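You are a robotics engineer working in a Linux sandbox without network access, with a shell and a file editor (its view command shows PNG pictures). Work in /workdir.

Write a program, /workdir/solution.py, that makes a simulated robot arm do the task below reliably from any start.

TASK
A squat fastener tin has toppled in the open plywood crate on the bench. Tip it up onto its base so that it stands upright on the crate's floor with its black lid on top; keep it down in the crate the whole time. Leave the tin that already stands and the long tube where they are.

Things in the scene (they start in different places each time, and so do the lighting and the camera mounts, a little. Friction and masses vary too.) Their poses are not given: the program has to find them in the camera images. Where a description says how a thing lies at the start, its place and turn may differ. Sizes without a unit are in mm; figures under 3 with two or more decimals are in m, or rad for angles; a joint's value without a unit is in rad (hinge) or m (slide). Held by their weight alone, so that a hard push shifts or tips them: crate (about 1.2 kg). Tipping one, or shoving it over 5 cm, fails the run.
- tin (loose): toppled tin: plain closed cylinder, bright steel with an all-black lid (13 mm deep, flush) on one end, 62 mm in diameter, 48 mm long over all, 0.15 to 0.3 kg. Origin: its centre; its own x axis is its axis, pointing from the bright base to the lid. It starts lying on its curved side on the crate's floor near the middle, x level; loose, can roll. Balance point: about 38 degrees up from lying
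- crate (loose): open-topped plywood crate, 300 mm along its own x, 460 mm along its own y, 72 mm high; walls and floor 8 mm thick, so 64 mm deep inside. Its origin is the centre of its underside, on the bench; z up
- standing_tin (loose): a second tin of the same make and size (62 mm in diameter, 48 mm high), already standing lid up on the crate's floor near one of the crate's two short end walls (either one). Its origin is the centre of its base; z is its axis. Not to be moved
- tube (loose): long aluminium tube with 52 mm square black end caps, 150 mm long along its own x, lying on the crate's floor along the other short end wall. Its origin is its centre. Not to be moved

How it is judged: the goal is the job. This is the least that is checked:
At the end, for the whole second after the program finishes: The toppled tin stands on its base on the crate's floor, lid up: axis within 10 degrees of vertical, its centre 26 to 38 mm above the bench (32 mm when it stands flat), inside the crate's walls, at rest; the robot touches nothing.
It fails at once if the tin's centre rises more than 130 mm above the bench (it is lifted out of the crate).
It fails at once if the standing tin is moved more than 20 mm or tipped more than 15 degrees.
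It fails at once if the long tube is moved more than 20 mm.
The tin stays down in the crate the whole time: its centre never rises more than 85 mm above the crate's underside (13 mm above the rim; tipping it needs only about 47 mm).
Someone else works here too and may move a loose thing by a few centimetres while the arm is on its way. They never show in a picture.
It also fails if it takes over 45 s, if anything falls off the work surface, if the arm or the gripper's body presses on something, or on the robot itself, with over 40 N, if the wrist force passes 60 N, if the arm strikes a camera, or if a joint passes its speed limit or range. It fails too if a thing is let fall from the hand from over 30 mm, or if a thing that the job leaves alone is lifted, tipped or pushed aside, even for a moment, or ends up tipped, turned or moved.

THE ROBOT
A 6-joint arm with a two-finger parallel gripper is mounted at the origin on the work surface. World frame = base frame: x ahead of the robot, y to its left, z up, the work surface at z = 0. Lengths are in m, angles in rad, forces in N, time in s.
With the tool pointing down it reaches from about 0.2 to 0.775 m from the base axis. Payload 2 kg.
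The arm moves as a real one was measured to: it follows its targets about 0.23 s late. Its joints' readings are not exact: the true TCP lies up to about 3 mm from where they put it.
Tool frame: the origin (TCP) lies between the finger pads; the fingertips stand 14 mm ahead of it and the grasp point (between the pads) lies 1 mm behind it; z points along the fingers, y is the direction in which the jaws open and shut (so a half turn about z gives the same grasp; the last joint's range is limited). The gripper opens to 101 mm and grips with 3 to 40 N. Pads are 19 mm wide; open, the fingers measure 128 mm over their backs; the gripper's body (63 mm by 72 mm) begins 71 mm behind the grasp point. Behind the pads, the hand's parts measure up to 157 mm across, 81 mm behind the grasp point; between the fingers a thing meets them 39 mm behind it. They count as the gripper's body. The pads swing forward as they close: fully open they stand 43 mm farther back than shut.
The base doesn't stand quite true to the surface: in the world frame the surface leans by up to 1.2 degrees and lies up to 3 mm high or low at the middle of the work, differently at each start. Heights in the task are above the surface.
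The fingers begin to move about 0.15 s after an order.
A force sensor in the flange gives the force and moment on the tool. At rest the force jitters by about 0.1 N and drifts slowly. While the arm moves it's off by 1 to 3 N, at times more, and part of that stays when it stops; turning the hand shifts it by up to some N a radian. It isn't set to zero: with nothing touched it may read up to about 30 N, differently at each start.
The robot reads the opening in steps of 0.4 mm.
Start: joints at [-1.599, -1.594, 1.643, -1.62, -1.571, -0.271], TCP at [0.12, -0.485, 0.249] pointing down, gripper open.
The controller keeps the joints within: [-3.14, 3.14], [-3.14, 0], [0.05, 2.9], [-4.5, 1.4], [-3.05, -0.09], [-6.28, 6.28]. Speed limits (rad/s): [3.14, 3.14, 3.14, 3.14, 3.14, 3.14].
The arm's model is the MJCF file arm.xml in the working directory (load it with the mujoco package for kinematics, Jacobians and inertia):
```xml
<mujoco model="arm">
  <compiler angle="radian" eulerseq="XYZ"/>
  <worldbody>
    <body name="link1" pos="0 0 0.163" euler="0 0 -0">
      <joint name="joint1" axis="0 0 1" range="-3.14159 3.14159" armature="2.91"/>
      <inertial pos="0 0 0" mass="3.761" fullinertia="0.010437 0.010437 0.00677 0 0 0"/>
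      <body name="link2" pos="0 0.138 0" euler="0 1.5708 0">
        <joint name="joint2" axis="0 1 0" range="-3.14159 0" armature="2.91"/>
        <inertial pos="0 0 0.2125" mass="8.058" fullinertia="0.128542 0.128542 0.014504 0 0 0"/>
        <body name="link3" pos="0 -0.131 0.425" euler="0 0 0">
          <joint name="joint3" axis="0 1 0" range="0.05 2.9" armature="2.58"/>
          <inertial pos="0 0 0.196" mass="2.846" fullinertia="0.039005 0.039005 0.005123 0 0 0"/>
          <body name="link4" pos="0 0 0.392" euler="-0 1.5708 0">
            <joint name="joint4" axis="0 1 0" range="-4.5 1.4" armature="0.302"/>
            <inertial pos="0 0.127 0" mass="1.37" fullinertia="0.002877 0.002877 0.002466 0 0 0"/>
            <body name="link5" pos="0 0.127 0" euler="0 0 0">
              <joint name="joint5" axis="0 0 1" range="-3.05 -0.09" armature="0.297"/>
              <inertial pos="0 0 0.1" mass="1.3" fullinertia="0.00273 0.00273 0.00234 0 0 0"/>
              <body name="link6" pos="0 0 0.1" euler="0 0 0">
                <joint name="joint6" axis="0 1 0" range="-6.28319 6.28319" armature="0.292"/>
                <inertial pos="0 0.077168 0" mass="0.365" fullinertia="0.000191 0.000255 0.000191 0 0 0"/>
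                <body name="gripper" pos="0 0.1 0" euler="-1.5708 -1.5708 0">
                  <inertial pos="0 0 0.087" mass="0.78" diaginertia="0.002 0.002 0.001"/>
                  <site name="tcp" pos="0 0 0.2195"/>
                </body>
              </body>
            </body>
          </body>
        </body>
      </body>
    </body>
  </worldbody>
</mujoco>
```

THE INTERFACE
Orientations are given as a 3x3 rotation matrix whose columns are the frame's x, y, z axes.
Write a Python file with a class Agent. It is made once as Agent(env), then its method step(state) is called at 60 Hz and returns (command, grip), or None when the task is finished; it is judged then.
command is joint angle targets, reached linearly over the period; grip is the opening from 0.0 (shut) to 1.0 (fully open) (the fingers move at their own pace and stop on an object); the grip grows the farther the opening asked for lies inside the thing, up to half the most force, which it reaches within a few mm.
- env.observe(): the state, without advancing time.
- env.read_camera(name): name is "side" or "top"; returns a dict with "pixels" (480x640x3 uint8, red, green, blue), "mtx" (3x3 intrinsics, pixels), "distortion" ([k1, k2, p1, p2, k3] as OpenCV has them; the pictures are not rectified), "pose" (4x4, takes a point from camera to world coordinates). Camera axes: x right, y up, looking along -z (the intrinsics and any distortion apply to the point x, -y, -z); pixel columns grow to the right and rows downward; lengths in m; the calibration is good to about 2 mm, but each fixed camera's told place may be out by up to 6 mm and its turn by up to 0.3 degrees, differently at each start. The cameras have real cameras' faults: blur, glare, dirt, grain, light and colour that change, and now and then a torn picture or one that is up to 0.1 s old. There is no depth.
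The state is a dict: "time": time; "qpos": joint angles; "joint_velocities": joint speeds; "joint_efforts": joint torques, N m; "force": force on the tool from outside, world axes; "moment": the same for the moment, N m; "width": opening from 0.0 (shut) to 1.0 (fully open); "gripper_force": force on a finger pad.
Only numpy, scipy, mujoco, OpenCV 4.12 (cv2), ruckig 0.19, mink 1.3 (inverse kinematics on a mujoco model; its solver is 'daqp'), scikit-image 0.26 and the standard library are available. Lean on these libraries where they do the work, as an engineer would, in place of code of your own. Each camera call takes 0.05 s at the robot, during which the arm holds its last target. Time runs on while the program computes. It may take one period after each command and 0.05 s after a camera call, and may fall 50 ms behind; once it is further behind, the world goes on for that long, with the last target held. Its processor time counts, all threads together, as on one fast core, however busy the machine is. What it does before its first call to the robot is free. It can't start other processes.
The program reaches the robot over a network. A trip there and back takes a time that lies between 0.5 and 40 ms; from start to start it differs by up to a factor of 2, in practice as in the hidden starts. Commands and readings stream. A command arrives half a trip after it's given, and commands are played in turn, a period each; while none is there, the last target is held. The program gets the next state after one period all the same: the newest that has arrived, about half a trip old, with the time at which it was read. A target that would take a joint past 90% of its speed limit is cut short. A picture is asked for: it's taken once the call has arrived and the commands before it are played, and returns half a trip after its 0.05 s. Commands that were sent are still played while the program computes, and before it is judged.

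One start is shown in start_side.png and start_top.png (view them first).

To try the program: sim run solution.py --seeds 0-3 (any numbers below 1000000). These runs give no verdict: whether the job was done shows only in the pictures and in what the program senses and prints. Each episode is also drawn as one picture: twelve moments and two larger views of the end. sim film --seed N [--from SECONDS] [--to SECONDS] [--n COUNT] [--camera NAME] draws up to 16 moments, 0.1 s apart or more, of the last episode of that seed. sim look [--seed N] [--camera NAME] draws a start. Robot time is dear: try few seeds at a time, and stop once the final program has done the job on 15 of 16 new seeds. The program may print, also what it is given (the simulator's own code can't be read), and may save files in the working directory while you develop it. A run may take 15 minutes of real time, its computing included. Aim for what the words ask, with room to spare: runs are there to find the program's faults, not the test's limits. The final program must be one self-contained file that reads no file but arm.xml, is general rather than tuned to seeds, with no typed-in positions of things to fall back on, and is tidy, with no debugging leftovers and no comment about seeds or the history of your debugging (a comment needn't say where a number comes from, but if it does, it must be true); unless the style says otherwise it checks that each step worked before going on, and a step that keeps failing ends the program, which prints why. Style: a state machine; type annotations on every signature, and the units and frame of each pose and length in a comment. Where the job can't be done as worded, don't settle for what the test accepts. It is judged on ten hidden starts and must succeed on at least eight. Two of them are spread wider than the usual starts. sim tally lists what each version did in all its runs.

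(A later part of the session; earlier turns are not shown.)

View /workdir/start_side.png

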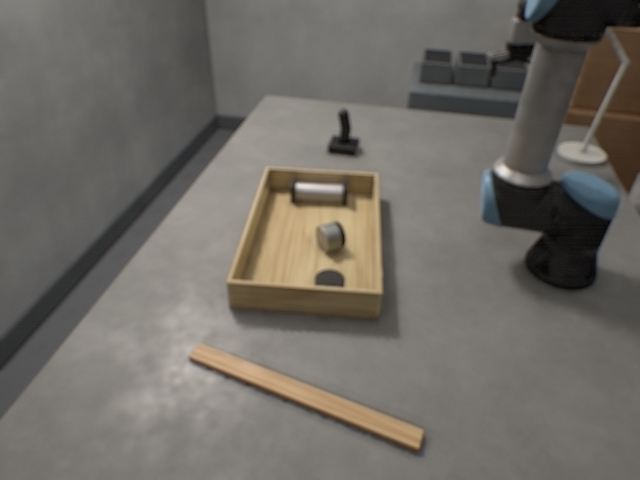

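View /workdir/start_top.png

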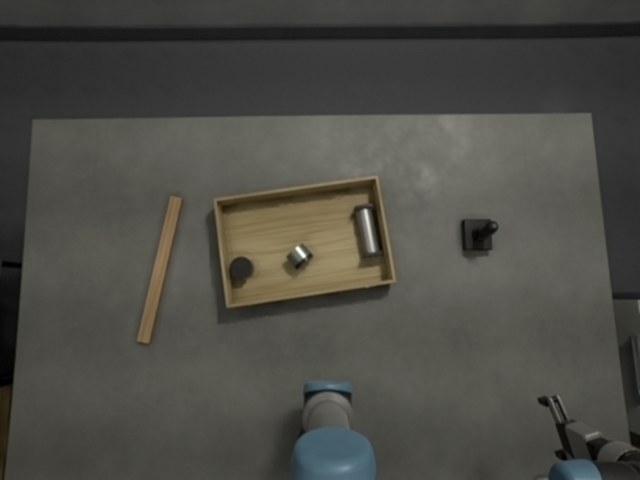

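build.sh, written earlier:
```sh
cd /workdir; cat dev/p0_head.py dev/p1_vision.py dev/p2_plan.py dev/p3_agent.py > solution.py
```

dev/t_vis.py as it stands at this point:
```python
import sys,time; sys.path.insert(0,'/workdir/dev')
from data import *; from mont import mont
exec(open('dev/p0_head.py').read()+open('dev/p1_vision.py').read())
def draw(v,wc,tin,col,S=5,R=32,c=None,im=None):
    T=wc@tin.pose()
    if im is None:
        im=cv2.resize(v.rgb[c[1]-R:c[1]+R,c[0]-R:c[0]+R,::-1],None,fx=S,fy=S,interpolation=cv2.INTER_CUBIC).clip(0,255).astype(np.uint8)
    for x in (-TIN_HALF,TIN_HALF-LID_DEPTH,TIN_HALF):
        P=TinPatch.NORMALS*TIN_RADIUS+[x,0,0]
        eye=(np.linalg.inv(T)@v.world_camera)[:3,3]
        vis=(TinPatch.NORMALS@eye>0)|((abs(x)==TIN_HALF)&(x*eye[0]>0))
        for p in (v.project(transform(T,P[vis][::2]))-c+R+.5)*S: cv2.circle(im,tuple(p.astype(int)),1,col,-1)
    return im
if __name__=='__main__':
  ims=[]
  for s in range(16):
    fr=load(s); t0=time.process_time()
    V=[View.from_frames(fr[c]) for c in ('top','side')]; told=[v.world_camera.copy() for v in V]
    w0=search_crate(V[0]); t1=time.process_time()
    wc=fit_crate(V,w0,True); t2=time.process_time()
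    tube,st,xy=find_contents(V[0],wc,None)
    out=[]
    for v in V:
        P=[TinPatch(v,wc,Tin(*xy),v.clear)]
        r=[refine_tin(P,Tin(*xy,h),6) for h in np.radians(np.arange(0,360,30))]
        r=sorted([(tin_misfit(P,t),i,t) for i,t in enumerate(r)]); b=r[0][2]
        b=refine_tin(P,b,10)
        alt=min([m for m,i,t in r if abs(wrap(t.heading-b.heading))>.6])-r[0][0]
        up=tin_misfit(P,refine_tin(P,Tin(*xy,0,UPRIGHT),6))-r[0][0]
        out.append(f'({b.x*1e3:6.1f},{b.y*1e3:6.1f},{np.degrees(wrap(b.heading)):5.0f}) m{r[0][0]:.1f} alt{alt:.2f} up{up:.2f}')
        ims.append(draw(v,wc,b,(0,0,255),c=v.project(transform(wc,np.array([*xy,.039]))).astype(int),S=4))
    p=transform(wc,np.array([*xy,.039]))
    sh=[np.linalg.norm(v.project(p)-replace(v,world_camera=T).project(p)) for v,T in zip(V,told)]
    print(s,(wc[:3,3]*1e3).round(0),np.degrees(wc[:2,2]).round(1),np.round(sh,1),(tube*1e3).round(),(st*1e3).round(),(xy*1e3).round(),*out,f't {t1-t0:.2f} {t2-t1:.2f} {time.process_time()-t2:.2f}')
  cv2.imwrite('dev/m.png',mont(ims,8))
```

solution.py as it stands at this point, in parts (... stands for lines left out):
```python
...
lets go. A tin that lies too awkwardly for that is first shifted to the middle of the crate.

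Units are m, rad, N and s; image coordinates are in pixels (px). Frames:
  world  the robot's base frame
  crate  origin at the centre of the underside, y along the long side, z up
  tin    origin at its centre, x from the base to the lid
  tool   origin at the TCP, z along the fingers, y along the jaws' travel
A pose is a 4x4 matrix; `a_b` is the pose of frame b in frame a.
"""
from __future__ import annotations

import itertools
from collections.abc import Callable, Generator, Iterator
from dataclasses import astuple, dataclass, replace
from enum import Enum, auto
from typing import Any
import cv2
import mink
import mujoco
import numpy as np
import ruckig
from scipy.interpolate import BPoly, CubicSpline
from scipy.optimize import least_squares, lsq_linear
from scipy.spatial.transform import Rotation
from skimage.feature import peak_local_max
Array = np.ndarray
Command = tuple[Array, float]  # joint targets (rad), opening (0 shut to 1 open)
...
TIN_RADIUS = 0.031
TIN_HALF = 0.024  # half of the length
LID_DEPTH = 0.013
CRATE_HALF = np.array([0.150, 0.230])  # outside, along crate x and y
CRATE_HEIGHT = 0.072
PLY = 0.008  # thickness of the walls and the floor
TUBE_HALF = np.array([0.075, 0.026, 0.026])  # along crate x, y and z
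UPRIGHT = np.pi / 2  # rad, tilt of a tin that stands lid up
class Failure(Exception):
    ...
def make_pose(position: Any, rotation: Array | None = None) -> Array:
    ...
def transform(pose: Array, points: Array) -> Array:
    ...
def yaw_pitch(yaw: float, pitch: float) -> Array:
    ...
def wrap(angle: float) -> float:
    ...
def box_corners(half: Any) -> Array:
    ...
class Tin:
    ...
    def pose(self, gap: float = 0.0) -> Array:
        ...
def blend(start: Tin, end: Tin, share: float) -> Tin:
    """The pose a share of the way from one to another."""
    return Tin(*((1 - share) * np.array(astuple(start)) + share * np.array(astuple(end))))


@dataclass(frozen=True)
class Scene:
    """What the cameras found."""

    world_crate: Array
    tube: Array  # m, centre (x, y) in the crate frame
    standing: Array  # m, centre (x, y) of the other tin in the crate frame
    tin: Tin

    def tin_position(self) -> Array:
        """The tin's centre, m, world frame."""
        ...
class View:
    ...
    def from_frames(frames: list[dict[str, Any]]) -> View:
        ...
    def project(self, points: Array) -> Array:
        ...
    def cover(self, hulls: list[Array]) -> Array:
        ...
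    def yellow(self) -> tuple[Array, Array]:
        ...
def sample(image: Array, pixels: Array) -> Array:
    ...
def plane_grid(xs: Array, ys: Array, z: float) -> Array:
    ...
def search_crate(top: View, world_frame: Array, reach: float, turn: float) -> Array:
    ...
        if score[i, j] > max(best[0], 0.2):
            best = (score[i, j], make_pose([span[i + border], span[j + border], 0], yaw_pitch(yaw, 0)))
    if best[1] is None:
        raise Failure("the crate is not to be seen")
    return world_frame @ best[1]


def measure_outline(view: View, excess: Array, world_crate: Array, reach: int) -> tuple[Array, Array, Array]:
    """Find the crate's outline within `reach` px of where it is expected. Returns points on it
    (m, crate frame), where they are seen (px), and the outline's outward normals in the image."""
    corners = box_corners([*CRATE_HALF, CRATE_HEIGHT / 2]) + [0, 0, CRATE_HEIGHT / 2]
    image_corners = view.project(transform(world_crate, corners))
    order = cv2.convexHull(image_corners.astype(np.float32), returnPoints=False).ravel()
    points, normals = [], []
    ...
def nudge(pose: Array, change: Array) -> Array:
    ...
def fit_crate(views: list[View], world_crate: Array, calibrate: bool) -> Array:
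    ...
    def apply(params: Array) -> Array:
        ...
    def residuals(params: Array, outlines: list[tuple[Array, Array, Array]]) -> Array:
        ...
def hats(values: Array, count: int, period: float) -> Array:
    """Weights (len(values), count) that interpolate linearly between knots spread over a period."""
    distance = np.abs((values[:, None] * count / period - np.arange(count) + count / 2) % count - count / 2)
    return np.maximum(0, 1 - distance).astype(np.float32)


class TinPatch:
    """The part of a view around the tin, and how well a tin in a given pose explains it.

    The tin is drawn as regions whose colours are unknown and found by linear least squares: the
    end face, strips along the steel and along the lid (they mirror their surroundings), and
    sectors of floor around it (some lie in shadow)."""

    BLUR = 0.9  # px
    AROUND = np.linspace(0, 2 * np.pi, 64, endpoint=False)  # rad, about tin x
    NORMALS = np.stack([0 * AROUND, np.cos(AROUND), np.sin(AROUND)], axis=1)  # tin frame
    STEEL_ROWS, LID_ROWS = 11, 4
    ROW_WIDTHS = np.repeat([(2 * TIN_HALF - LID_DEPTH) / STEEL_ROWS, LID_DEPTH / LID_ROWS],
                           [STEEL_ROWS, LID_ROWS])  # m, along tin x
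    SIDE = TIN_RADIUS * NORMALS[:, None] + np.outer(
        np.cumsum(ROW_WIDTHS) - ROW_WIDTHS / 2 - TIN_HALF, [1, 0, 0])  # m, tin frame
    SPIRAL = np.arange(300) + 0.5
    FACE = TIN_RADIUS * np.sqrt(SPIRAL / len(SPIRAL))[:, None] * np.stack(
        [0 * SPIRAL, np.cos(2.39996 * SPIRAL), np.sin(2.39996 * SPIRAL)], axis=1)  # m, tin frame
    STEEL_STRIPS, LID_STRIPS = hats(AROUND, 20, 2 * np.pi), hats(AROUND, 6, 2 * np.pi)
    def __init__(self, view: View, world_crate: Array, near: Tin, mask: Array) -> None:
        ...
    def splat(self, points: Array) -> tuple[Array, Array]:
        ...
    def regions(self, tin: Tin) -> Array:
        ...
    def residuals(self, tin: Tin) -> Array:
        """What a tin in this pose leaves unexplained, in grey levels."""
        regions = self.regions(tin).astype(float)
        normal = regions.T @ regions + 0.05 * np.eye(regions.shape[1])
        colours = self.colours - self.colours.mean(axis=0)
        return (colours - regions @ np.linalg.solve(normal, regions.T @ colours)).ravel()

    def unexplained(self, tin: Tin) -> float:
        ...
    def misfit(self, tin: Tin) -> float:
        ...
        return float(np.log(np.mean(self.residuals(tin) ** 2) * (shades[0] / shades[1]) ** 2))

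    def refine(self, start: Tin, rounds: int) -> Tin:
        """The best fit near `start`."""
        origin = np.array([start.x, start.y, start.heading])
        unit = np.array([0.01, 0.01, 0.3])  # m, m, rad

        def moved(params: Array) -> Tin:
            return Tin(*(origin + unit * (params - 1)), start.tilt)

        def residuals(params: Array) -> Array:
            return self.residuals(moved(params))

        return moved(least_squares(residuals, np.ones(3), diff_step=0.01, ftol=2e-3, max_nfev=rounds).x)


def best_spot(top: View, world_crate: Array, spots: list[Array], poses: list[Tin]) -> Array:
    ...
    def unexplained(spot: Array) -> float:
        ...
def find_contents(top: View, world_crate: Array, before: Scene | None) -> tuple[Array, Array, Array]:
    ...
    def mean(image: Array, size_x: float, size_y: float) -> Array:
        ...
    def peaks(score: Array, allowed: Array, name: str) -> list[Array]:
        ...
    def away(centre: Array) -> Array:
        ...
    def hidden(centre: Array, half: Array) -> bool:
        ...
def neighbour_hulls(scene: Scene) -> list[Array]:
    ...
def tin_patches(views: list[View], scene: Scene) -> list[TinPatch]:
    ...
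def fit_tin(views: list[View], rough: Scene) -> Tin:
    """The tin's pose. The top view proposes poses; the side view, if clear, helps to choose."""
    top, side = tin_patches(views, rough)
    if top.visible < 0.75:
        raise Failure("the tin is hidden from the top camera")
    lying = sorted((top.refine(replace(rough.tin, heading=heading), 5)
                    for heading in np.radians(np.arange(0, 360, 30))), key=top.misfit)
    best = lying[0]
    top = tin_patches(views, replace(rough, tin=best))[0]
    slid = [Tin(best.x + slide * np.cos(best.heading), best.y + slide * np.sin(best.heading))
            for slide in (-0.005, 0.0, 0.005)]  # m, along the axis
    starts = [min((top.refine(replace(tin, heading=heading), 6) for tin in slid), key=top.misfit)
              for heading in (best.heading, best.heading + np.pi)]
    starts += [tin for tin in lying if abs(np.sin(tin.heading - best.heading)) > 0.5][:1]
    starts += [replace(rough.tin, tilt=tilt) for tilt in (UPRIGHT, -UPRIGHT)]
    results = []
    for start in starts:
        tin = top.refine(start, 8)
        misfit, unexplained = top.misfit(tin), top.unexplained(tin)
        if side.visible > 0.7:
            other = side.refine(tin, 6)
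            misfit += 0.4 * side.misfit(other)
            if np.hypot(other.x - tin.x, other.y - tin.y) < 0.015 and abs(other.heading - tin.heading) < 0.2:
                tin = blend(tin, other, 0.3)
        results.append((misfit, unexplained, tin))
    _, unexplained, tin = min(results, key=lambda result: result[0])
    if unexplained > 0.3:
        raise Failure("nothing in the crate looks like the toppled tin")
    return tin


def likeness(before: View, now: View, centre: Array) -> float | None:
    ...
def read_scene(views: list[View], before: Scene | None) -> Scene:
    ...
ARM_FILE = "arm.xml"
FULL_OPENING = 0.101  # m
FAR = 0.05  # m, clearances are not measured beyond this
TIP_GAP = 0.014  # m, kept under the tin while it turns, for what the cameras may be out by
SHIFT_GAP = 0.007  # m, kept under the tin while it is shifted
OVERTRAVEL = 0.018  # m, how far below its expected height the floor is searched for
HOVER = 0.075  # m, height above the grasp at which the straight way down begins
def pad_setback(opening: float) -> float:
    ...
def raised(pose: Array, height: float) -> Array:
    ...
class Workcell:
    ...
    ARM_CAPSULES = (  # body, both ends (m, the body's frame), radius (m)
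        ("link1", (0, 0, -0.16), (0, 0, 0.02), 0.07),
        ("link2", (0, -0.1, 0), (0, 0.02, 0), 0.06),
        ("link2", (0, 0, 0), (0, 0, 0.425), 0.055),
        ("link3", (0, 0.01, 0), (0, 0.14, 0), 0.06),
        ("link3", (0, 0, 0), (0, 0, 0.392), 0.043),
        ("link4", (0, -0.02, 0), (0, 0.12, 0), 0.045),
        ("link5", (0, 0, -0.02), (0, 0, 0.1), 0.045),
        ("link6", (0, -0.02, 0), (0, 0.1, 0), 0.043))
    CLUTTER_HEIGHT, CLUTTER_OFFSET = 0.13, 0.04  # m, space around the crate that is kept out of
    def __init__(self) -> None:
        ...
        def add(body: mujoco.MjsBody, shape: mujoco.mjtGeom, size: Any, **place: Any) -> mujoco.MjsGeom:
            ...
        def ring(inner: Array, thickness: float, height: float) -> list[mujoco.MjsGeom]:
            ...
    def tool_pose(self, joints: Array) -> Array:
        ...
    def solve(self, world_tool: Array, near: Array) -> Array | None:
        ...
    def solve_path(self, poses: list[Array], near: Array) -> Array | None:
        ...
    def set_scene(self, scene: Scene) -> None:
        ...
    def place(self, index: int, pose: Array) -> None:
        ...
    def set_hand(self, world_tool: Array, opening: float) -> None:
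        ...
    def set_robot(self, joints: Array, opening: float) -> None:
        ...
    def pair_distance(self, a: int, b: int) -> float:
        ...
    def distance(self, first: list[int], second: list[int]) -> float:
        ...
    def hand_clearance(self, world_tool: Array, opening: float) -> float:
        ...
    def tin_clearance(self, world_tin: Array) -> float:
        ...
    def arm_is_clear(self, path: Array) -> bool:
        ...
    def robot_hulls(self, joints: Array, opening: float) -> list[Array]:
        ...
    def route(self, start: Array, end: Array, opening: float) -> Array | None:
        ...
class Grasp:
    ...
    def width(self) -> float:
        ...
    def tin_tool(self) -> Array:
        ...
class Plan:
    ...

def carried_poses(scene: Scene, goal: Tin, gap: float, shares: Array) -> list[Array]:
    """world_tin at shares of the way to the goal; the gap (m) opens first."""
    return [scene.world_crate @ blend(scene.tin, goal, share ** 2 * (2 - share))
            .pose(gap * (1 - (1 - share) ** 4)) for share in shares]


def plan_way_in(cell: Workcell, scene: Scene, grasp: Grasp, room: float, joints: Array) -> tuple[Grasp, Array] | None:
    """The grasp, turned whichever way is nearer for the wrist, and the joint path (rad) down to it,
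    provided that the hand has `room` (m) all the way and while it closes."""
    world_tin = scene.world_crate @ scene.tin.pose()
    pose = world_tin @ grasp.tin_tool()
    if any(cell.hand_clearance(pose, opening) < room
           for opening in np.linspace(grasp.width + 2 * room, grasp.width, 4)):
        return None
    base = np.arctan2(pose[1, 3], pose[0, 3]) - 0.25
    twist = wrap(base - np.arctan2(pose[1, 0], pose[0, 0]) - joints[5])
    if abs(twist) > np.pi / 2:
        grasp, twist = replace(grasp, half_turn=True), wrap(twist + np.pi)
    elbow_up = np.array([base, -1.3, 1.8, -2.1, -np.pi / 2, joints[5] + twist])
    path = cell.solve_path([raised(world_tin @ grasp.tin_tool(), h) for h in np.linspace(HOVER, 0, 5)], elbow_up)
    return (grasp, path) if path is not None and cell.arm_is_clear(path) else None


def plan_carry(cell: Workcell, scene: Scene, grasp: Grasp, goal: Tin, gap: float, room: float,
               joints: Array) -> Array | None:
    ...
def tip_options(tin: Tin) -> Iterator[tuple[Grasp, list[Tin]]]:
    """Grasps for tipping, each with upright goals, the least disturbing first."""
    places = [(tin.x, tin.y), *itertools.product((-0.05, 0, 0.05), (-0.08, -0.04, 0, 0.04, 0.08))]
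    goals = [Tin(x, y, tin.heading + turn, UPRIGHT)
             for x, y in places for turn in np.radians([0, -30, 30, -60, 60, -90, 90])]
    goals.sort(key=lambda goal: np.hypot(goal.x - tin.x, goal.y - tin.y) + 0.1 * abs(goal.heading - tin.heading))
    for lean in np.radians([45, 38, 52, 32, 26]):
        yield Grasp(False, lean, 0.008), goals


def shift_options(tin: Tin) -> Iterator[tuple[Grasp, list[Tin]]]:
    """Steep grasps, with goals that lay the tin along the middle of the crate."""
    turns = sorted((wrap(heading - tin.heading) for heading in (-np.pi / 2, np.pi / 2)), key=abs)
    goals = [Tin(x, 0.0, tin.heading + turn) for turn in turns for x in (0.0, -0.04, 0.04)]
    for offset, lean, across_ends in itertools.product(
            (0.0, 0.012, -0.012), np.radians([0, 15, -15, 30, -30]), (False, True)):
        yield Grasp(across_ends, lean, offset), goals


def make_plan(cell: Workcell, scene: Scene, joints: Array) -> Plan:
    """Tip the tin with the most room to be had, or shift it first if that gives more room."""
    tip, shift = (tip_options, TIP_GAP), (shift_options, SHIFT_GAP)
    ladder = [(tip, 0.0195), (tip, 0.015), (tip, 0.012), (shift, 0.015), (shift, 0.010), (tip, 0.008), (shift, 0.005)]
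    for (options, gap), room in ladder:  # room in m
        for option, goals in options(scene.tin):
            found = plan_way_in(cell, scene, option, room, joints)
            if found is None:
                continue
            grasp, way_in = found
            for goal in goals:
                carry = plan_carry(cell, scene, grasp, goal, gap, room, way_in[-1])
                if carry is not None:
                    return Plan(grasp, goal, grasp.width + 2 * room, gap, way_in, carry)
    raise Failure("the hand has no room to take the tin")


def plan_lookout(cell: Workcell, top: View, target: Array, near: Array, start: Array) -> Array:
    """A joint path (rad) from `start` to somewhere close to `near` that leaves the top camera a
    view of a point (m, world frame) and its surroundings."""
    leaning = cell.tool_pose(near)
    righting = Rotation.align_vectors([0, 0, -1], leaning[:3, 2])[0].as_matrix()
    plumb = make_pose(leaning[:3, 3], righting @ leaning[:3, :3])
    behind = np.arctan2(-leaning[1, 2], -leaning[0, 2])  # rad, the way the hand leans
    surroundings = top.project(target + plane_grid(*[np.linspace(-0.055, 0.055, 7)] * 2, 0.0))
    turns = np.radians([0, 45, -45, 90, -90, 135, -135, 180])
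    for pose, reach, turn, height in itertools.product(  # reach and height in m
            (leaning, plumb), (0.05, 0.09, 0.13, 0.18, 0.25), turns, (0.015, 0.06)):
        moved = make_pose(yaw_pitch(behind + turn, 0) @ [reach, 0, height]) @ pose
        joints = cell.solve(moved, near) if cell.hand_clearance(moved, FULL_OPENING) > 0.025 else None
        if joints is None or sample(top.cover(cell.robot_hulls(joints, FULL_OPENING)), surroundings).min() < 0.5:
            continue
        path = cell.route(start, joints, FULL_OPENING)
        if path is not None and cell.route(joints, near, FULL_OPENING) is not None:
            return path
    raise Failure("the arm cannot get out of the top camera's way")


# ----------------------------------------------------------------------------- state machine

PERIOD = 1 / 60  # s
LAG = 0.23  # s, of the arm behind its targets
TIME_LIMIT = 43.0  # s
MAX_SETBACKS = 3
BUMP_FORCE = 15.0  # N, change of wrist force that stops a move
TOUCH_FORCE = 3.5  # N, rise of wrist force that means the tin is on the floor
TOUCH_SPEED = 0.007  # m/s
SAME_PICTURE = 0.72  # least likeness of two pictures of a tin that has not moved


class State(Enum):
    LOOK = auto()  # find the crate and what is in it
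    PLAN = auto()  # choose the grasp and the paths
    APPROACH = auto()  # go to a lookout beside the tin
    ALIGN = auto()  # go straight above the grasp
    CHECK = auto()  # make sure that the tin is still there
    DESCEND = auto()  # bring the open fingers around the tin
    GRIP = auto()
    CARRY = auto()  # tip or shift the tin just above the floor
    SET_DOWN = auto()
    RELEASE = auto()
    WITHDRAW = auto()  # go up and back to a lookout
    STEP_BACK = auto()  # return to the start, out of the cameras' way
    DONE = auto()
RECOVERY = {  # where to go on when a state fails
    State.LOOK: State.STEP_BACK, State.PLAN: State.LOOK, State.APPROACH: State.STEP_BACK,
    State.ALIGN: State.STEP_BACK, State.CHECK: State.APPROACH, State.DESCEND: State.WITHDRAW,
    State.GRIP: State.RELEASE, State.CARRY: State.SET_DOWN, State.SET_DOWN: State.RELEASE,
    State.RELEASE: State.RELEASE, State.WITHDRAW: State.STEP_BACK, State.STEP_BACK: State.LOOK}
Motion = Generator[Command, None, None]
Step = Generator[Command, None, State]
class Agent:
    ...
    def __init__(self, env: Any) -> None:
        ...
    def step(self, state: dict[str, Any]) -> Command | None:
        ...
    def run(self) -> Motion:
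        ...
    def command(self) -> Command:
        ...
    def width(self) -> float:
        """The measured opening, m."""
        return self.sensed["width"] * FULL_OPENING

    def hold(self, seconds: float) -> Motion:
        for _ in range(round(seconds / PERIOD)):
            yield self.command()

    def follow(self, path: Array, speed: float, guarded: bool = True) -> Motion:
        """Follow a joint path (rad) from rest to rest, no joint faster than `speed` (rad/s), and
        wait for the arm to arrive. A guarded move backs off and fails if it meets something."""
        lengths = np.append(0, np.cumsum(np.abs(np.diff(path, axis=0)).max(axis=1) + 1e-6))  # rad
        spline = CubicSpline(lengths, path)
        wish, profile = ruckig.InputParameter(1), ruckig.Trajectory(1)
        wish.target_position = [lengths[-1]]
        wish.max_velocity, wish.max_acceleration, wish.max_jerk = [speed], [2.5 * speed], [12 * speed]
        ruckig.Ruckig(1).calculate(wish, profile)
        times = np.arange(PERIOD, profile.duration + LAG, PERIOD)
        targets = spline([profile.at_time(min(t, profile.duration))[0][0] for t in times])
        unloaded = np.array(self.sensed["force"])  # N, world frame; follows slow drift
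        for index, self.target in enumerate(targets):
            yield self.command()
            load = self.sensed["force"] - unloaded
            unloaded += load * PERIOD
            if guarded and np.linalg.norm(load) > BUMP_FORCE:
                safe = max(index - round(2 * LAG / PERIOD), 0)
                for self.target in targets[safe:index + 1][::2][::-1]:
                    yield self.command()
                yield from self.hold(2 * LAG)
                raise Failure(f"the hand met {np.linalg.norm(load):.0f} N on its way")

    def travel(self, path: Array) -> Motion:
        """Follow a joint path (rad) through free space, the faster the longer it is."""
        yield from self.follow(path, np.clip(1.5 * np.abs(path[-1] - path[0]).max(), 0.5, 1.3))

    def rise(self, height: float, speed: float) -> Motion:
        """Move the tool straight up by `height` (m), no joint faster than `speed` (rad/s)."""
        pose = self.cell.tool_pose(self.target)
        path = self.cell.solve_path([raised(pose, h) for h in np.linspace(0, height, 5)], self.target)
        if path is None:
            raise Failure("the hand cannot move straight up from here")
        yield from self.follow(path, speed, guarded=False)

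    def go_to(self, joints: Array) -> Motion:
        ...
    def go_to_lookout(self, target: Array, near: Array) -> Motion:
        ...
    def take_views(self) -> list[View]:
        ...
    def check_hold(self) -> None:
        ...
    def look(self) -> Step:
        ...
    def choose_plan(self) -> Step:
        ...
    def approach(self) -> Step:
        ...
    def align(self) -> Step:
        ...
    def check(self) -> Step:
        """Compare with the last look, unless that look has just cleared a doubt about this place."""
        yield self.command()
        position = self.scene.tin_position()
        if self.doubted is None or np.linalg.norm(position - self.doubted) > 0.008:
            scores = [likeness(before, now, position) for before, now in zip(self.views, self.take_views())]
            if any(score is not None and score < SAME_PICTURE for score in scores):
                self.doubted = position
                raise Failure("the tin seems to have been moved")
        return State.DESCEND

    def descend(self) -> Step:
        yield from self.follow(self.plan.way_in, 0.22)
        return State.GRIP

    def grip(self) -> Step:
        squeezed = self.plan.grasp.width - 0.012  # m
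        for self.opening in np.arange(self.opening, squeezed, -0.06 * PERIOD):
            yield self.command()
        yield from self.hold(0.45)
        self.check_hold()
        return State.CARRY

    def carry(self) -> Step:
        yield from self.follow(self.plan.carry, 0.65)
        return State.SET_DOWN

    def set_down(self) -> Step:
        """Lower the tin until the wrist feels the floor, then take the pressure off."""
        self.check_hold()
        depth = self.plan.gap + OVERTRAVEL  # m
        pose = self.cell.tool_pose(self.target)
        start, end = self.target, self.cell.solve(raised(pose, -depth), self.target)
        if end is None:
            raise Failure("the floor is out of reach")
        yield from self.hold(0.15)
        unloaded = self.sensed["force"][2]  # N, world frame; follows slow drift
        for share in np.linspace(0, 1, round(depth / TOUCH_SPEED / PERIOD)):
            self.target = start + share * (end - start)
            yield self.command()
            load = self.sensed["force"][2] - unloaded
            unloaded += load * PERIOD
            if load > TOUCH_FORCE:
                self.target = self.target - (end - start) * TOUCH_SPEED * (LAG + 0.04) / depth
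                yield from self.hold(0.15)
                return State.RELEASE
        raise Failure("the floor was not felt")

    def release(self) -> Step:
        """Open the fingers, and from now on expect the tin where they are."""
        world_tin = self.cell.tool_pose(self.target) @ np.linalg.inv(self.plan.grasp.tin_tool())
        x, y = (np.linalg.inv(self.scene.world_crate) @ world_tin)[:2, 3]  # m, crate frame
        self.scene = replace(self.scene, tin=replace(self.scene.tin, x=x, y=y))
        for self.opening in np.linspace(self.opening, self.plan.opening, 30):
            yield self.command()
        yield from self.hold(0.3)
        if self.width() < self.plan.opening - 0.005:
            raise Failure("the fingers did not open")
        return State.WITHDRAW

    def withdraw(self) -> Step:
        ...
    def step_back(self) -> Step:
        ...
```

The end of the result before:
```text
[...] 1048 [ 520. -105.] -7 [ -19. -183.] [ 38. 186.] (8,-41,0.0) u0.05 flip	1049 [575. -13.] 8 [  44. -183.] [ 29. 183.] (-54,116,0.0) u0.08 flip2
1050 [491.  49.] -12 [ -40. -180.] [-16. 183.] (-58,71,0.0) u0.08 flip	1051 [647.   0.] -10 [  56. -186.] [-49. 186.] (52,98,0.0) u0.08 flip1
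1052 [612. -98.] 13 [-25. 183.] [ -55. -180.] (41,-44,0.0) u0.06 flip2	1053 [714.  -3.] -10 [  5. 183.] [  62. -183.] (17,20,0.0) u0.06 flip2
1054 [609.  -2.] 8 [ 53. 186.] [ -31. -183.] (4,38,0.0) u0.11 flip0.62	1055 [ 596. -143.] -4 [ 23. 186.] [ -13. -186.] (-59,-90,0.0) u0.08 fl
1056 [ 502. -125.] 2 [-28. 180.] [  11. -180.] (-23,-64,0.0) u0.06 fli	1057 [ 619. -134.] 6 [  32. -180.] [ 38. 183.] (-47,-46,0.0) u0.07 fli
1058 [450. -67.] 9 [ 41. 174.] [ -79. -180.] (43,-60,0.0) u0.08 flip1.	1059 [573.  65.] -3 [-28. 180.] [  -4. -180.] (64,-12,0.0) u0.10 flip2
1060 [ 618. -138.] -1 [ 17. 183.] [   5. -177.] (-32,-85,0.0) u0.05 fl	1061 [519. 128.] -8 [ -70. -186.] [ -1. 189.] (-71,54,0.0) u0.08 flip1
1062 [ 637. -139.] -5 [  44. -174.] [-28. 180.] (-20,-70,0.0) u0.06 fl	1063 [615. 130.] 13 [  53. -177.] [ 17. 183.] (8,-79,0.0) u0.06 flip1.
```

```bash
cd /workdir; python - <<'E'
def rep(a,b):
    global s
    assert s.count(a)==1,(a,s.count(a)); s=s.replace(a,b)
s=open('dev/p1_vision.py').read()
rep("unexplained > 0.3:","unexplained > 0.35:")
rep('''        """What a tin in this pose leaves''','''        """What a tin in this pose leaves''')
rep('''    SPIRAL = np.arange(300) + 0.5
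''','''    SPIRAL = np.arange(300) + 0.5  # a golden-angle spiral spreads points evenly over the end face
''')
rep('''        def moved(params: Array) -> Tin:
''','''        def moved(params: Array) -> Tin:
            """Parameters of 1 mean no change, so that relative difference steps have a size."""
''')
rep("        unit = np.array([0.01, 0.01, 0.3])  # m, m, rad","        unit = np.array([0.01, 0.01, 0.3])  # m, m, rad, crate frame")
open('dev/p1_vision.py','w').write(s)
s=open('dev/p0_head.py').read()
rep("    world_crate: Array\n    tube","    world_crate: Array  # m, the crate's pose in the world frame\n    tube")
rep("A pose is a 4x4 matrix;","A pose is a 4x4 matrix (m);")
open('dev/p0_head.py','w').write(s)
s=open('dev/p2_plan.py').read()
rep('''    ladder = [(tip, 0.0195), (tip, 0.015), (tip, 0.012), (shift, 0.015), (shift, 0.010), (tip, 0.008), (shift, 0.005)]
    for (options, gap), room in ladder:  # room in m
''','''    ladder = [(tip, 0.0195), (tip, 0.015), (shift, 0.015), (tip, 0.012), (shift, 0.010), (tip, 0.008),
              (shift, 0.0075), (shift, 0.005)]  # with the room around the hand, m
    for (options, gap), room in ladder:
''')
rep('''def plan_way_in(cell: Workcell, scene: Scene, grasp: Grasp, room: float, joints: Array) -> tuple[Grasp, Array] | None:''','''def plan_way_in(cell: Workcell, scene: Scene, grasp: Grasp, room: float,
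                joints: Array) -> tuple[Grasp, Array] | None:''')
rep("provided that the hand has `room` (m) all the way and while it closes.","provided that the hand has `room` (m) there and while it closes.")
rep("pose[0, 3]) - 0.25\n","pose[0, 3]) - 0.25  # rad, roughly, as the wrist is set off sideways\n")
rep("    places = [(tin.x, tin.y), *itertools","    # m, crate frame: where it lies, or on a grid about the middle\n    places = [(tin.x, tin.y), *itertools")
rep("for x in (0.0, -0.04, 0.04)]","for x in (0.0, -0.04, 0.04)]  # m, crate frame")
rep("            (0.0, 0.012, -0.012), np.radians([0, 15, -15, 30, -30]), (False, True)):","            (0.0, 0.012, -0.012), np.radians([0, 15, -15, 30, -30]), (False, True)):  # m, rad")
rep("yield Grasp(False, lean, 0.008), goals","yield Grasp(across_ends=False, lean=lean, offset=0.008), goals")
open('dev/p2_plan.py','w').write(s)
s=open('dev/p3_agent.py').read()
rep("BUMP_FORCE = 15.0  # N, change of wrist force that stops a move\n","BUMP_FORCE = 15.0  # N, sudden change of wrist force that stops a move\nGRAZE_FORCE = 6.0  # N, the same on the slow way down, when the sensor is quieter\n")
rep("guarded: bool = True","force_limit: float")
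rep("A guarded move backs off and fails if it meets something.","Back off and fail if it meets more than `force_limit` (N).")
rep('''        for index, self.target in enumerate(targets):
''','''        for index, target in enumerate(targets):
            self.target = target
''')
rep("if guarded and np.linalg.norm(load) > BUMP_FORCE:","if np.linalg.norm(load) > force_limit:")
rep('''                for self.target in targets[safe:index + 1][::2][::-1]:
''','''                for earlier in targets[safe:index + 1][::2][::-1]:
                    self.target = earlier
''')
rep("0.5, 1.3))","0.5, 1.3), BUMP_FORCE)")
rep("speed, guarded=False)","speed, BUMP_FORCE)")
rep("way_in, 0.22)","way_in, 0.22, GRAZE_FORCE)")
rep("carry, 0.65)","carry, 0.65, BUMP_FORCE)")
rep('''        squeezed = self.plan.grasp.width - 0.012  # m
        for self.opening in np.arange(self.opening, squeezed, -0.06 * PERIOD):
            yield self.command()
''','''        yield from self.move_fingers(self.plan.grasp.width - SQUEEZE, 0.06)
''')
rep('''        for self.opening in np.linspace(self.opening, self.plan.opening, 30):
            yield self.command()
''','''        yield from self.move_fingers(self.plan.opening, 0.09)
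''')
rep("    def follow(",'''    def move_fingers(self, opening: float, speed: float) -> Motion:
        """Ramp the ordered opening to `opening` (m) at `speed` (m/s)."""
        for value in np.linspace(self.opening, opening, 2 + int(abs(opening - self.opening) / speed / PERIOD)):
            self.opening = float(value)
            yield self.command()

    def follow(''')
rep("SAME_PICTURE =","SQUEEZE = 0.012  # m, how far inside the tin the ordered opening lies\nSAME_PICTURE =")
rep("    GRIP = auto()\n","    GRIP = auto()  # close on the tin\n"); rep("    SET_DOWN = auto()\n","    SET_DOWN = auto()  # lower it until the floor is felt\n"); rep("    RELEASE = auto()\n","    RELEASE = auto()  # let go\n")
rep("pose = self.cell.tool_pose(self.target)\n        path","pose = self.cell.tool_pose(self.target)  # world frame\n        path")
rep("pose = self.cell.tool_pose(self.target)\n        start","pose = self.cell.tool_pose(self.target)  # world frame\n        start")
rep("position = self.scene.tin_position()\n","position = self.scene.tin_position()  # m, world frame\n")
rep("                self.target = self.target - (end","                # Take back what the lagging arm has not yet travelled.\n                self.target = self.target - (end")
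open('dev/p3_agent.py','w').write(s)
E
sh dev/build.sh; awk 'length>120' solution.py; wc -l solution.py; sed -n '/state machine$/,$p' solution.py
cat dev/logged.py > dev/inject.py; cat >> dev/inject.py <<'E'

_B=Agent
class Agent(_B):
    """Pretends that the tin lay 30 mm away at the lookout, as if it were moved just afterwards."""
    n=0
    def look(s):
        r=yield from super().look(); s.n+=1
        if s.n==2:
            t=s.scene.tin; a=t.heading+DIR; p0=s.scene.tin_position()
            s.scene=replace(s.scene,tin=replace(t,x=t.x+D*np.cos(a),y=t.y+D*np.sin(a)))
            if WARP:
                for v in s.views:
                    d=v.project(s.scene.tin_position())-v.project(p0); v.rgb=cv2.warpAffine(v.rgb,np.float32([[1,0,d[0]],[0,1,d[1]]]),(640,480))
        return r
E
(cat dev/inject.py; echo "D=.03;DIR=1.57;WARP=True") > dev/inj1.py; (cat dev/inject.py; echo "D=.05;DIR=0;WARP=False") > dev/inj2.py
sim run dev/inj1.py --seeds 0;  sim run dev/inj2.py --seeds 12
```

```text
1110 solution.py
# ----------------------------------------------------------------------------- state machine

PERIOD = 1 / 60  # s
LAG = 0.23  # s, of the arm behind its targets
TIME_LIMIT = 43.0  # s
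MAX_SETBACKS = 3
BUMP_FORCE = 15.0  # N, sudden change of wrist force that stops a move
GRAZE_FORCE = 6.0  # N, the same on the slow way down, when the sensor is quieter
TOUCH_FORCE = 3.5  # N, rise of wrist force that means the tin is on the floor
TOUCH_SPEED = 0.007  # m/s
SQUEEZE = 0.012  # m, how far inside the tin the ordered opening lies
SAME_PICTURE = 0.72  # least likeness of two pictures of a tin that has not moved


class State(Enum):
    LOOK = auto()  # find the crate and what is in it
    PLAN = auto()  # choose the grasp and the paths
    APPROACH = auto()  # go to a lookout beside the tin
    ALIGN = auto()  # go straight above the grasp
    CHECK = auto()  # make sure that the tin is still there
    DESCEND = auto()  # bring the open fingers around the tin
    GRIP = auto()  # close on the tin
    CARRY = auto()  # tip or shift the tin just above the floor
    SET_DOWN = auto()  # lower it until the floor is felt
    RELEASE = auto()  # let go
    WITHDRAW = auto()  # go up and back to a lookout
    STEP_BACK = auto()  # return to the start, out of the cameras' way
    DONE = auto()


RECOVERY = {  # where to go on when a state fails
    State.LOOK: State.STEP_BACK, State.PLAN: State.LOOK, State.APPROACH: State.STEP_BACK,
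    State.ALIGN: State.STEP_BACK, State.CHECK: State.APPROACH, State.DESCEND: State.WITHDRAW,
    State.GRIP: State.RELEASE, State.CARRY: State.SET_DOWN, State.SET_DOWN: State.RELEASE,
    State.RELEASE: State.RELEASE, State.WITHDRAW: State.STEP_BACK, State.STEP_BACK: State.LOOK}


Motion = Generator[Command, None, None]
Step = Generator[Command, None, State]


class Agent:
    """Each state is a generator that yields commands and returns the next state."""

    def __init__(self, env: Any) -> None:
        cv2.setNumThreads(1)
        self.env = env
        self.cell = Workcell()
        self.sensed: dict[str, Any] = {}
        self.target = np.zeros(6)  # rad, joint targets
        self.home = np.zeros(6)  # rad, the joints at the start
        self.opening = FULL_OPENING  # m, as ordered
        self.views: list[View] = []  # top and side
        self.scene: Scene | None = None
        self.plan: Plan | None = None
        self.at_lookout = False
        self.doubted: Array | None = None  # m, world frame: where the tin last failed CHECK
        self.setbacks = 0
        self.commands = self.run()

    def step(self, state: dict[str, Any]) -> Command | None:
        """The next command, or None when finished."""
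        self.sensed = state
        if state["time"] > TIME_LIMIT:
            print("stopped: out of time")
            return None
        return next(self.commands, None)

    def run(self) -> Motion:
        """Step through the states; after a failed step, recover and try again a few times."""
        handlers: dict[State, Callable[[], Step]] = {
            State.LOOK: self.look, State.PLAN: self.choose_plan, State.APPROACH: self.approach,
            State.ALIGN: self.align, State.CHECK: self.check, State.DESCEND: self.descend,
            State.GRIP: self.grip, State.CARRY: self.carry, State.SET_DOWN: self.set_down,
            State.RELEASE: self.release, State.WITHDRAW: self.withdraw, State.STEP_BACK: self.step_back}
        self.target = self.home = np.array(self.sensed["qpos"])
        state = State.LOOK
        while state is not State.DONE:
            try:
                state = yield from handlers[state]()
            except Failure as failure:
                self.setbacks += 1
                print(f"{self.sensed['time']:.1f} s: {state.name} failed: {failure}")
                if self.setbacks > MAX_SETBACKS:
                    print("stopped: too many steps have failed")
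                    return
                state = RECOVERY[state]

    # Motions

    def command(self) -> Command:
        return self.target.copy(), self.opening / FULL_OPENING

    def width(self) -> float:
        """The measured opening, m."""
        return self.sensed["width"] * FULL_OPENING

    def hold(self, seconds: float) -> Motion:
        for _ in range(round(seconds / PERIOD)):
            yield self.command()

    def move_fingers(self, opening: float, speed: float) -> Motion:
        """Ramp the ordered opening to `opening` (m) at `speed` (m/s)."""
        for value in np.linspace(self.opening, opening, 2 + int(abs(opening - self.opening) / speed / PERIOD)):
            self.opening = float(value)
            yield self.command()

    def follow(self, path: Array, speed: float, force_limit: float) -> Motion:
        """Follow a joint path (rad) from rest to rest, no joint faster than `speed` (rad/s), and
        wait for the arm to arrive. Back off and fail if it meets more than `force_limit` (N)."""
        lengths = np.append(0, np.cumsum(np.abs(np.diff(path, axis=0)).max(axis=1) + 1e-6))  # rad
        spline = CubicSpline(lengths, path)
        wish, profile = ruckig.InputParameter(1), ruckig.Trajectory(1)
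        wish.target_position = [lengths[-1]]
        wish.max_velocity, wish.max_acceleration, wish.max_jerk = [speed], [2.5 * speed], [12 * speed]
        ruckig.Ruckig(1).calculate(wish, profile)
        times = np.arange(PERIOD, profile.duration + LAG, PERIOD)
        targets = spline([profile.at_time(min(t, profile.duration))[0][0] for t in times])
        unloaded = np.array(self.sensed["force"])  # N, world frame; follows slow drift
        for index, target in enumerate(targets):
            self.target = target
            yield self.command()
            load = self.sensed["force"] - unloaded
            unloaded += load * PERIOD
            if np.linalg.norm(load) > force_limit:
                safe = max(index - round(2 * LAG / PERIOD), 0)
                for earlier in targets[safe:index + 1][::2][::-1]:
                    self.target = earlier
                    yield self.command()
                yield from self.hold(2 * LAG)
                raise Failure(f"the hand met {np.linalg.norm(load):.0f} N on its way")

    def travel(self, path: Array) -> Motion:
        """Follow a joint path (rad) through free space, the faster the longer it is."""
        yield from self.follow(path, np.clip(1.5 * np.abs(path[-1] - path[0]).max(), 0.5, 1.3), BUMP_FORCE)

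    def rise(self, height: float, speed: float) -> Motion:
        """Move the tool straight up by `height` (m), no joint faster than `speed` (rad/s)."""
        pose = self.cell.tool_pose(self.target)  # world frame
        path = self.cell.solve_path([raised(pose, h) for h in np.linspace(0, height, 5)], self.target)
        if path is None:
            raise Failure("the hand cannot move straight up from here")
        yield from self.follow(path, speed, BUMP_FORCE)

    def go_to(self, joints: Array) -> Motion:
        """Go over the crate to these joint angles, rad."""
        self.at_lookout = False
        path = self.cell.route(self.target, joints, self.opening)
        if path is None:
            raise Failure("there is no clear way over the crate")
        yield from self.travel(path)

    def go_to_lookout(self, target: Array, near: Array) -> Motion:
        """Go near the joint angles `near` (rad), leaving `target` (m, world frame) in view."""
        self.opening = FULL_OPENING
        yield from self.travel(plan_lookout(self.cell, self.views[0], target, near, self.target))
        self.at_lookout = True

    def take_views(self) -> list[View]:
        """Top and side views, with the corrected camera poses and the robot masked out."""
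        frames = [[self.env.read_camera(name) for name in ("top", "side")] for _ in range(3)]
        views = [View.from_frames(list(own)) for own in zip(*frames)]
        for view, earlier in zip(views, self.views):
            view.world_camera = earlier.world_camera
        hulls = self.cell.robot_hulls(self.target, self.width())
        for view in views:
            view.clear = view.cover(hulls)
        return views

    def check_hold(self) -> None:
        """Fail unless the fingers are squeezing something of the tin's width."""
        if abs(self.width() - self.plan.grasp.width) > 0.007 or self.sensed["gripper_force"] < 5:
            raise Failure(f"no good hold: the fingers are {1000 * self.width():.0f} mm apart")

    # States

    def look(self) -> Step:
        yield self.command()
        views = self.take_views()
        self.scene, self.views = read_scene(views, self.scene), views
        self.cell.set_scene(self.scene)
        if self.scene.tin.tilt < 0:
            raise Failure("the tin stands on its lid")
        if self.scene.tin.tilt > 0:
            print(f"{self.sensed['time']:.1f} s: the tin stands upright, lid on top")
            return State.DONE
        return State.PLAN

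    def choose_plan(self) -> Step:
        self.plan = make_plan(self.cell, self.scene, self.target)
        yield self.command()
        return State.ALIGN if self.at_lookout else State.APPROACH

    def approach(self) -> Step:
        yield from self.go_to_lookout(self.scene.tin_position(), self.plan.way_in[0])
        return State.LOOK

    def align(self) -> Step:
        self.opening = self.plan.opening
        yield from self.go_to(self.plan.way_in[0])
        return State.CHECK

    def check(self) -> Step:
        """Compare with the last look, unless that look has just cleared a doubt about this place."""
        yield self.command()
        position = self.scene.tin_position()  # m, world frame
        if self.doubted is None or np.linalg.norm(position - self.doubted) > 0.008:
            scores = [likeness(before, now, position) for before, now in zip(self.views, self.take_views())]
            if any(score is not None and score < SAME_PICTURE for score in scores):
                self.doubted = position
                raise Failure("the tin seems to have been moved")
        return State.DESCEND

    def descend(self) -> Step:
        yield from self.follow(self.plan.way_in, 0.22, GRAZE_FORCE)
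        return State.GRIP

    def grip(self) -> Step:
        yield from self.move_fingers(self.plan.grasp.width - SQUEEZE, 0.06)
        yield from self.hold(0.45)
        self.check_hold()
        return State.CARRY

    def carry(self) -> Step:
        yield from self.follow(self.plan.carry, 0.65, BUMP_FORCE)
        return State.SET_DOWN

    def set_down(self) -> Step:
        """Lower the tin until the wrist feels the floor, then take the pressure off."""
        self.check_hold()
        depth = self.plan.gap + OVERTRAVEL  # m
        pose = self.cell.tool_pose(self.target)  # world frame
        start, end = self.target, self.cell.solve(raised(pose, -depth), self.target)
        if end is None:
            raise Failure("the floor is out of reach")
        yield from self.hold(0.15)
        unloaded = self.sensed["force"][2]  # N, world frame; follows slow drift
        for share in np.linspace(0, 1, round(depth / TOUCH_SPEED / PERIOD)):
            self.target = start + share * (end - start)
            yield self.command()
            load = self.sensed["force"][2] - unloaded
            unloaded += load * PERIOD
            if load > TOUCH_FORCE:
                # Take back what the lagging arm has not yet travelled.
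                self.target = self.target - (end - start) * TOUCH_SPEED * (LAG + 0.04) / depth
                yield from self.hold(0.15)
                return State.RELEASE
        raise Failure("the floor was not felt")

    def release(self) -> Step:
        """Open the fingers, and from now on expect the tin where they are."""
        world_tin = self.cell.tool_pose(self.target) @ np.linalg.inv(self.plan.grasp.tin_tool())
        x, y = (np.linalg.inv(self.scene.world_crate) @ world_tin)[:2, 3]  # m, crate frame
        self.scene = replace(self.scene, tin=replace(self.scene.tin, x=x, y=y))
        yield from self.move_fingers(self.plan.opening, 0.09)
        yield from self.hold(0.3)
        if self.width() < self.plan.opening - 0.005:
            raise Failure("the fingers did not open")
        return State.WITHDRAW

    def withdraw(self) -> Step:
        yield from self.rise(HOVER, 0.45)
        yield from self.go_to_lookout(self.scene.tin_position(), self.target)
        return State.LOOK

    def step_back(self) -> Step:
        if self.scene and not np.allclose(self.target, self.home):
            yield from self.go_to(self.home)
        yield from self.hold(0.2)
        return State.LOOK
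seed 0: ran (23.62 s, 1.53 s of it while the program computed)
  peaks (forces smoothed over 0.04 s; joint_speed as a share of its limit): {'wrist_N': 6.55, 'joint_speed': 0.41}
  printed:
      0.0 look        dF 0.0 tin(44,4,-121,0.0) crate[625.  -5.   0.] tube[   5. -177.] st[ 35. 180.]
      0.0 choose_plan dF 0.2 TIP ends0 lean45 room20 goal(0,0,-121)
      0.9 approach    dF13.7 
      2.8 look        dF 0.6 tin(70,-12,-121,0.0) crate[625.  -5.   0.] tube[   5. -177.] st[ 35. 180.]
      2.8 choose_plan dF 1.1 TIP ends0 lean45 room20 goal(0,0,-121)
      3.7 align       dF 1.8 
      5.0 check       dF 0.5 
    5.0 s: CHECK failed: the tin seems to have been moved
      5.0 approach    dF 1.9 
      6.8 look        dF 0.4 tin(44,3,-121,0.0) crate[625.  -5.   0.] tube[   5. -177.] st[ 35. 180.]
      6.8 choose_plan dF 0.3 TIP ends0 lean45 room20 goal(0,0,-121)
      7.7 align       dF 2.5 
      9.1 check       dF 0.5 
      9.1 descend     dF 1.7 
     11.3 grip        dF 5.2 w61.5 gf21
     12.7 carry       dF 7.0 w61.5 gf22
     15.9 set_down    dF 9.5 drop10.1/14
     17.9 release     dF 6.6 
     18.8 withdraw    dF 1.5 
    21.4 s: the tin stands upright, lid on top
     21.4 look        dF 0.0 tin(1,1,2,1.6) crate[624.  -5.   0.] tube[   5. -177.] st[ 35. 180.]
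    ID 79e25c
seed 0 drawn, picture: /workdir/pics/film_38_0.png
1 run
seed 12: ran (31.02 s, 1.63 s of it while the program computed)
  peaks (forces smoothed over 0.04 s; joint_speed as a share of its limit): {'wrist_N': 6.17, 'joint_speed': 0.41}
  printed:
      0.0 look        dF 0.0 tin(-23,-69,13,0.0) crate[534.  15.   1.] tube[-40. 174.] st[  62. -180.]
      0.0 choose_plan dF 0.2 TIP ends0 lean45 room20 goal(0,-80,13)
      1.0 approach    dF 3.8 
      2.8 look        dF 0.3 tin(25,-59,13,0.0) crate[534.  16.   1.] tube[-34. 174.] st[  62. -180.]
      2.8 choose_plan dF 0.7 TIP ends0 lean38 room20 goal(0,-40,43)
      3.8 align       dF 1.3 
      5.2 check       dF 0.3 
      5.2 descend     dF 1.2 
      7.3 grip        dF 0.7 w50.1 gf0
    8.7 s: GRIP failed: no good hold: the fingers are 50 mm apart
      8.7 release     dF 0.9 
      9.6 withdraw    dF 2.2 
     12.1 look        dF 0.4 tin(-24,-69,12,0.0) crate[535.  15.   1.] tube[-34. 174.] st[  62. -180.]
     12.1 choose_plan dF 0.2 TIP ends0 lean45 room20 goal(0,-80,12)
     13.0 align       dF 2.1 
     14.5 check       dF 0.5 
     14.5 descend     dF 1.2 
     16.6 grip        dF 9.5 w61.5 gf21
     17.9 carry       dF 7.4 w61.5 gf23
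     22.2 set_down    dF 9.7 drop13.6/14
     24.7 release     dF 8.1 
     25.6 withdraw    dF 1.3 
    28.8 s: the tin stands upright, lid on top
     28.8 look        dF 0.2 tin(-1,-77,1,1.6) crate[534.  14.   1.] tube[-40. 174.] st[  62. -180.]
    ID e35460
seed 12 drawn, picture: /workdir/pics/film_39_12.png
1 run
```

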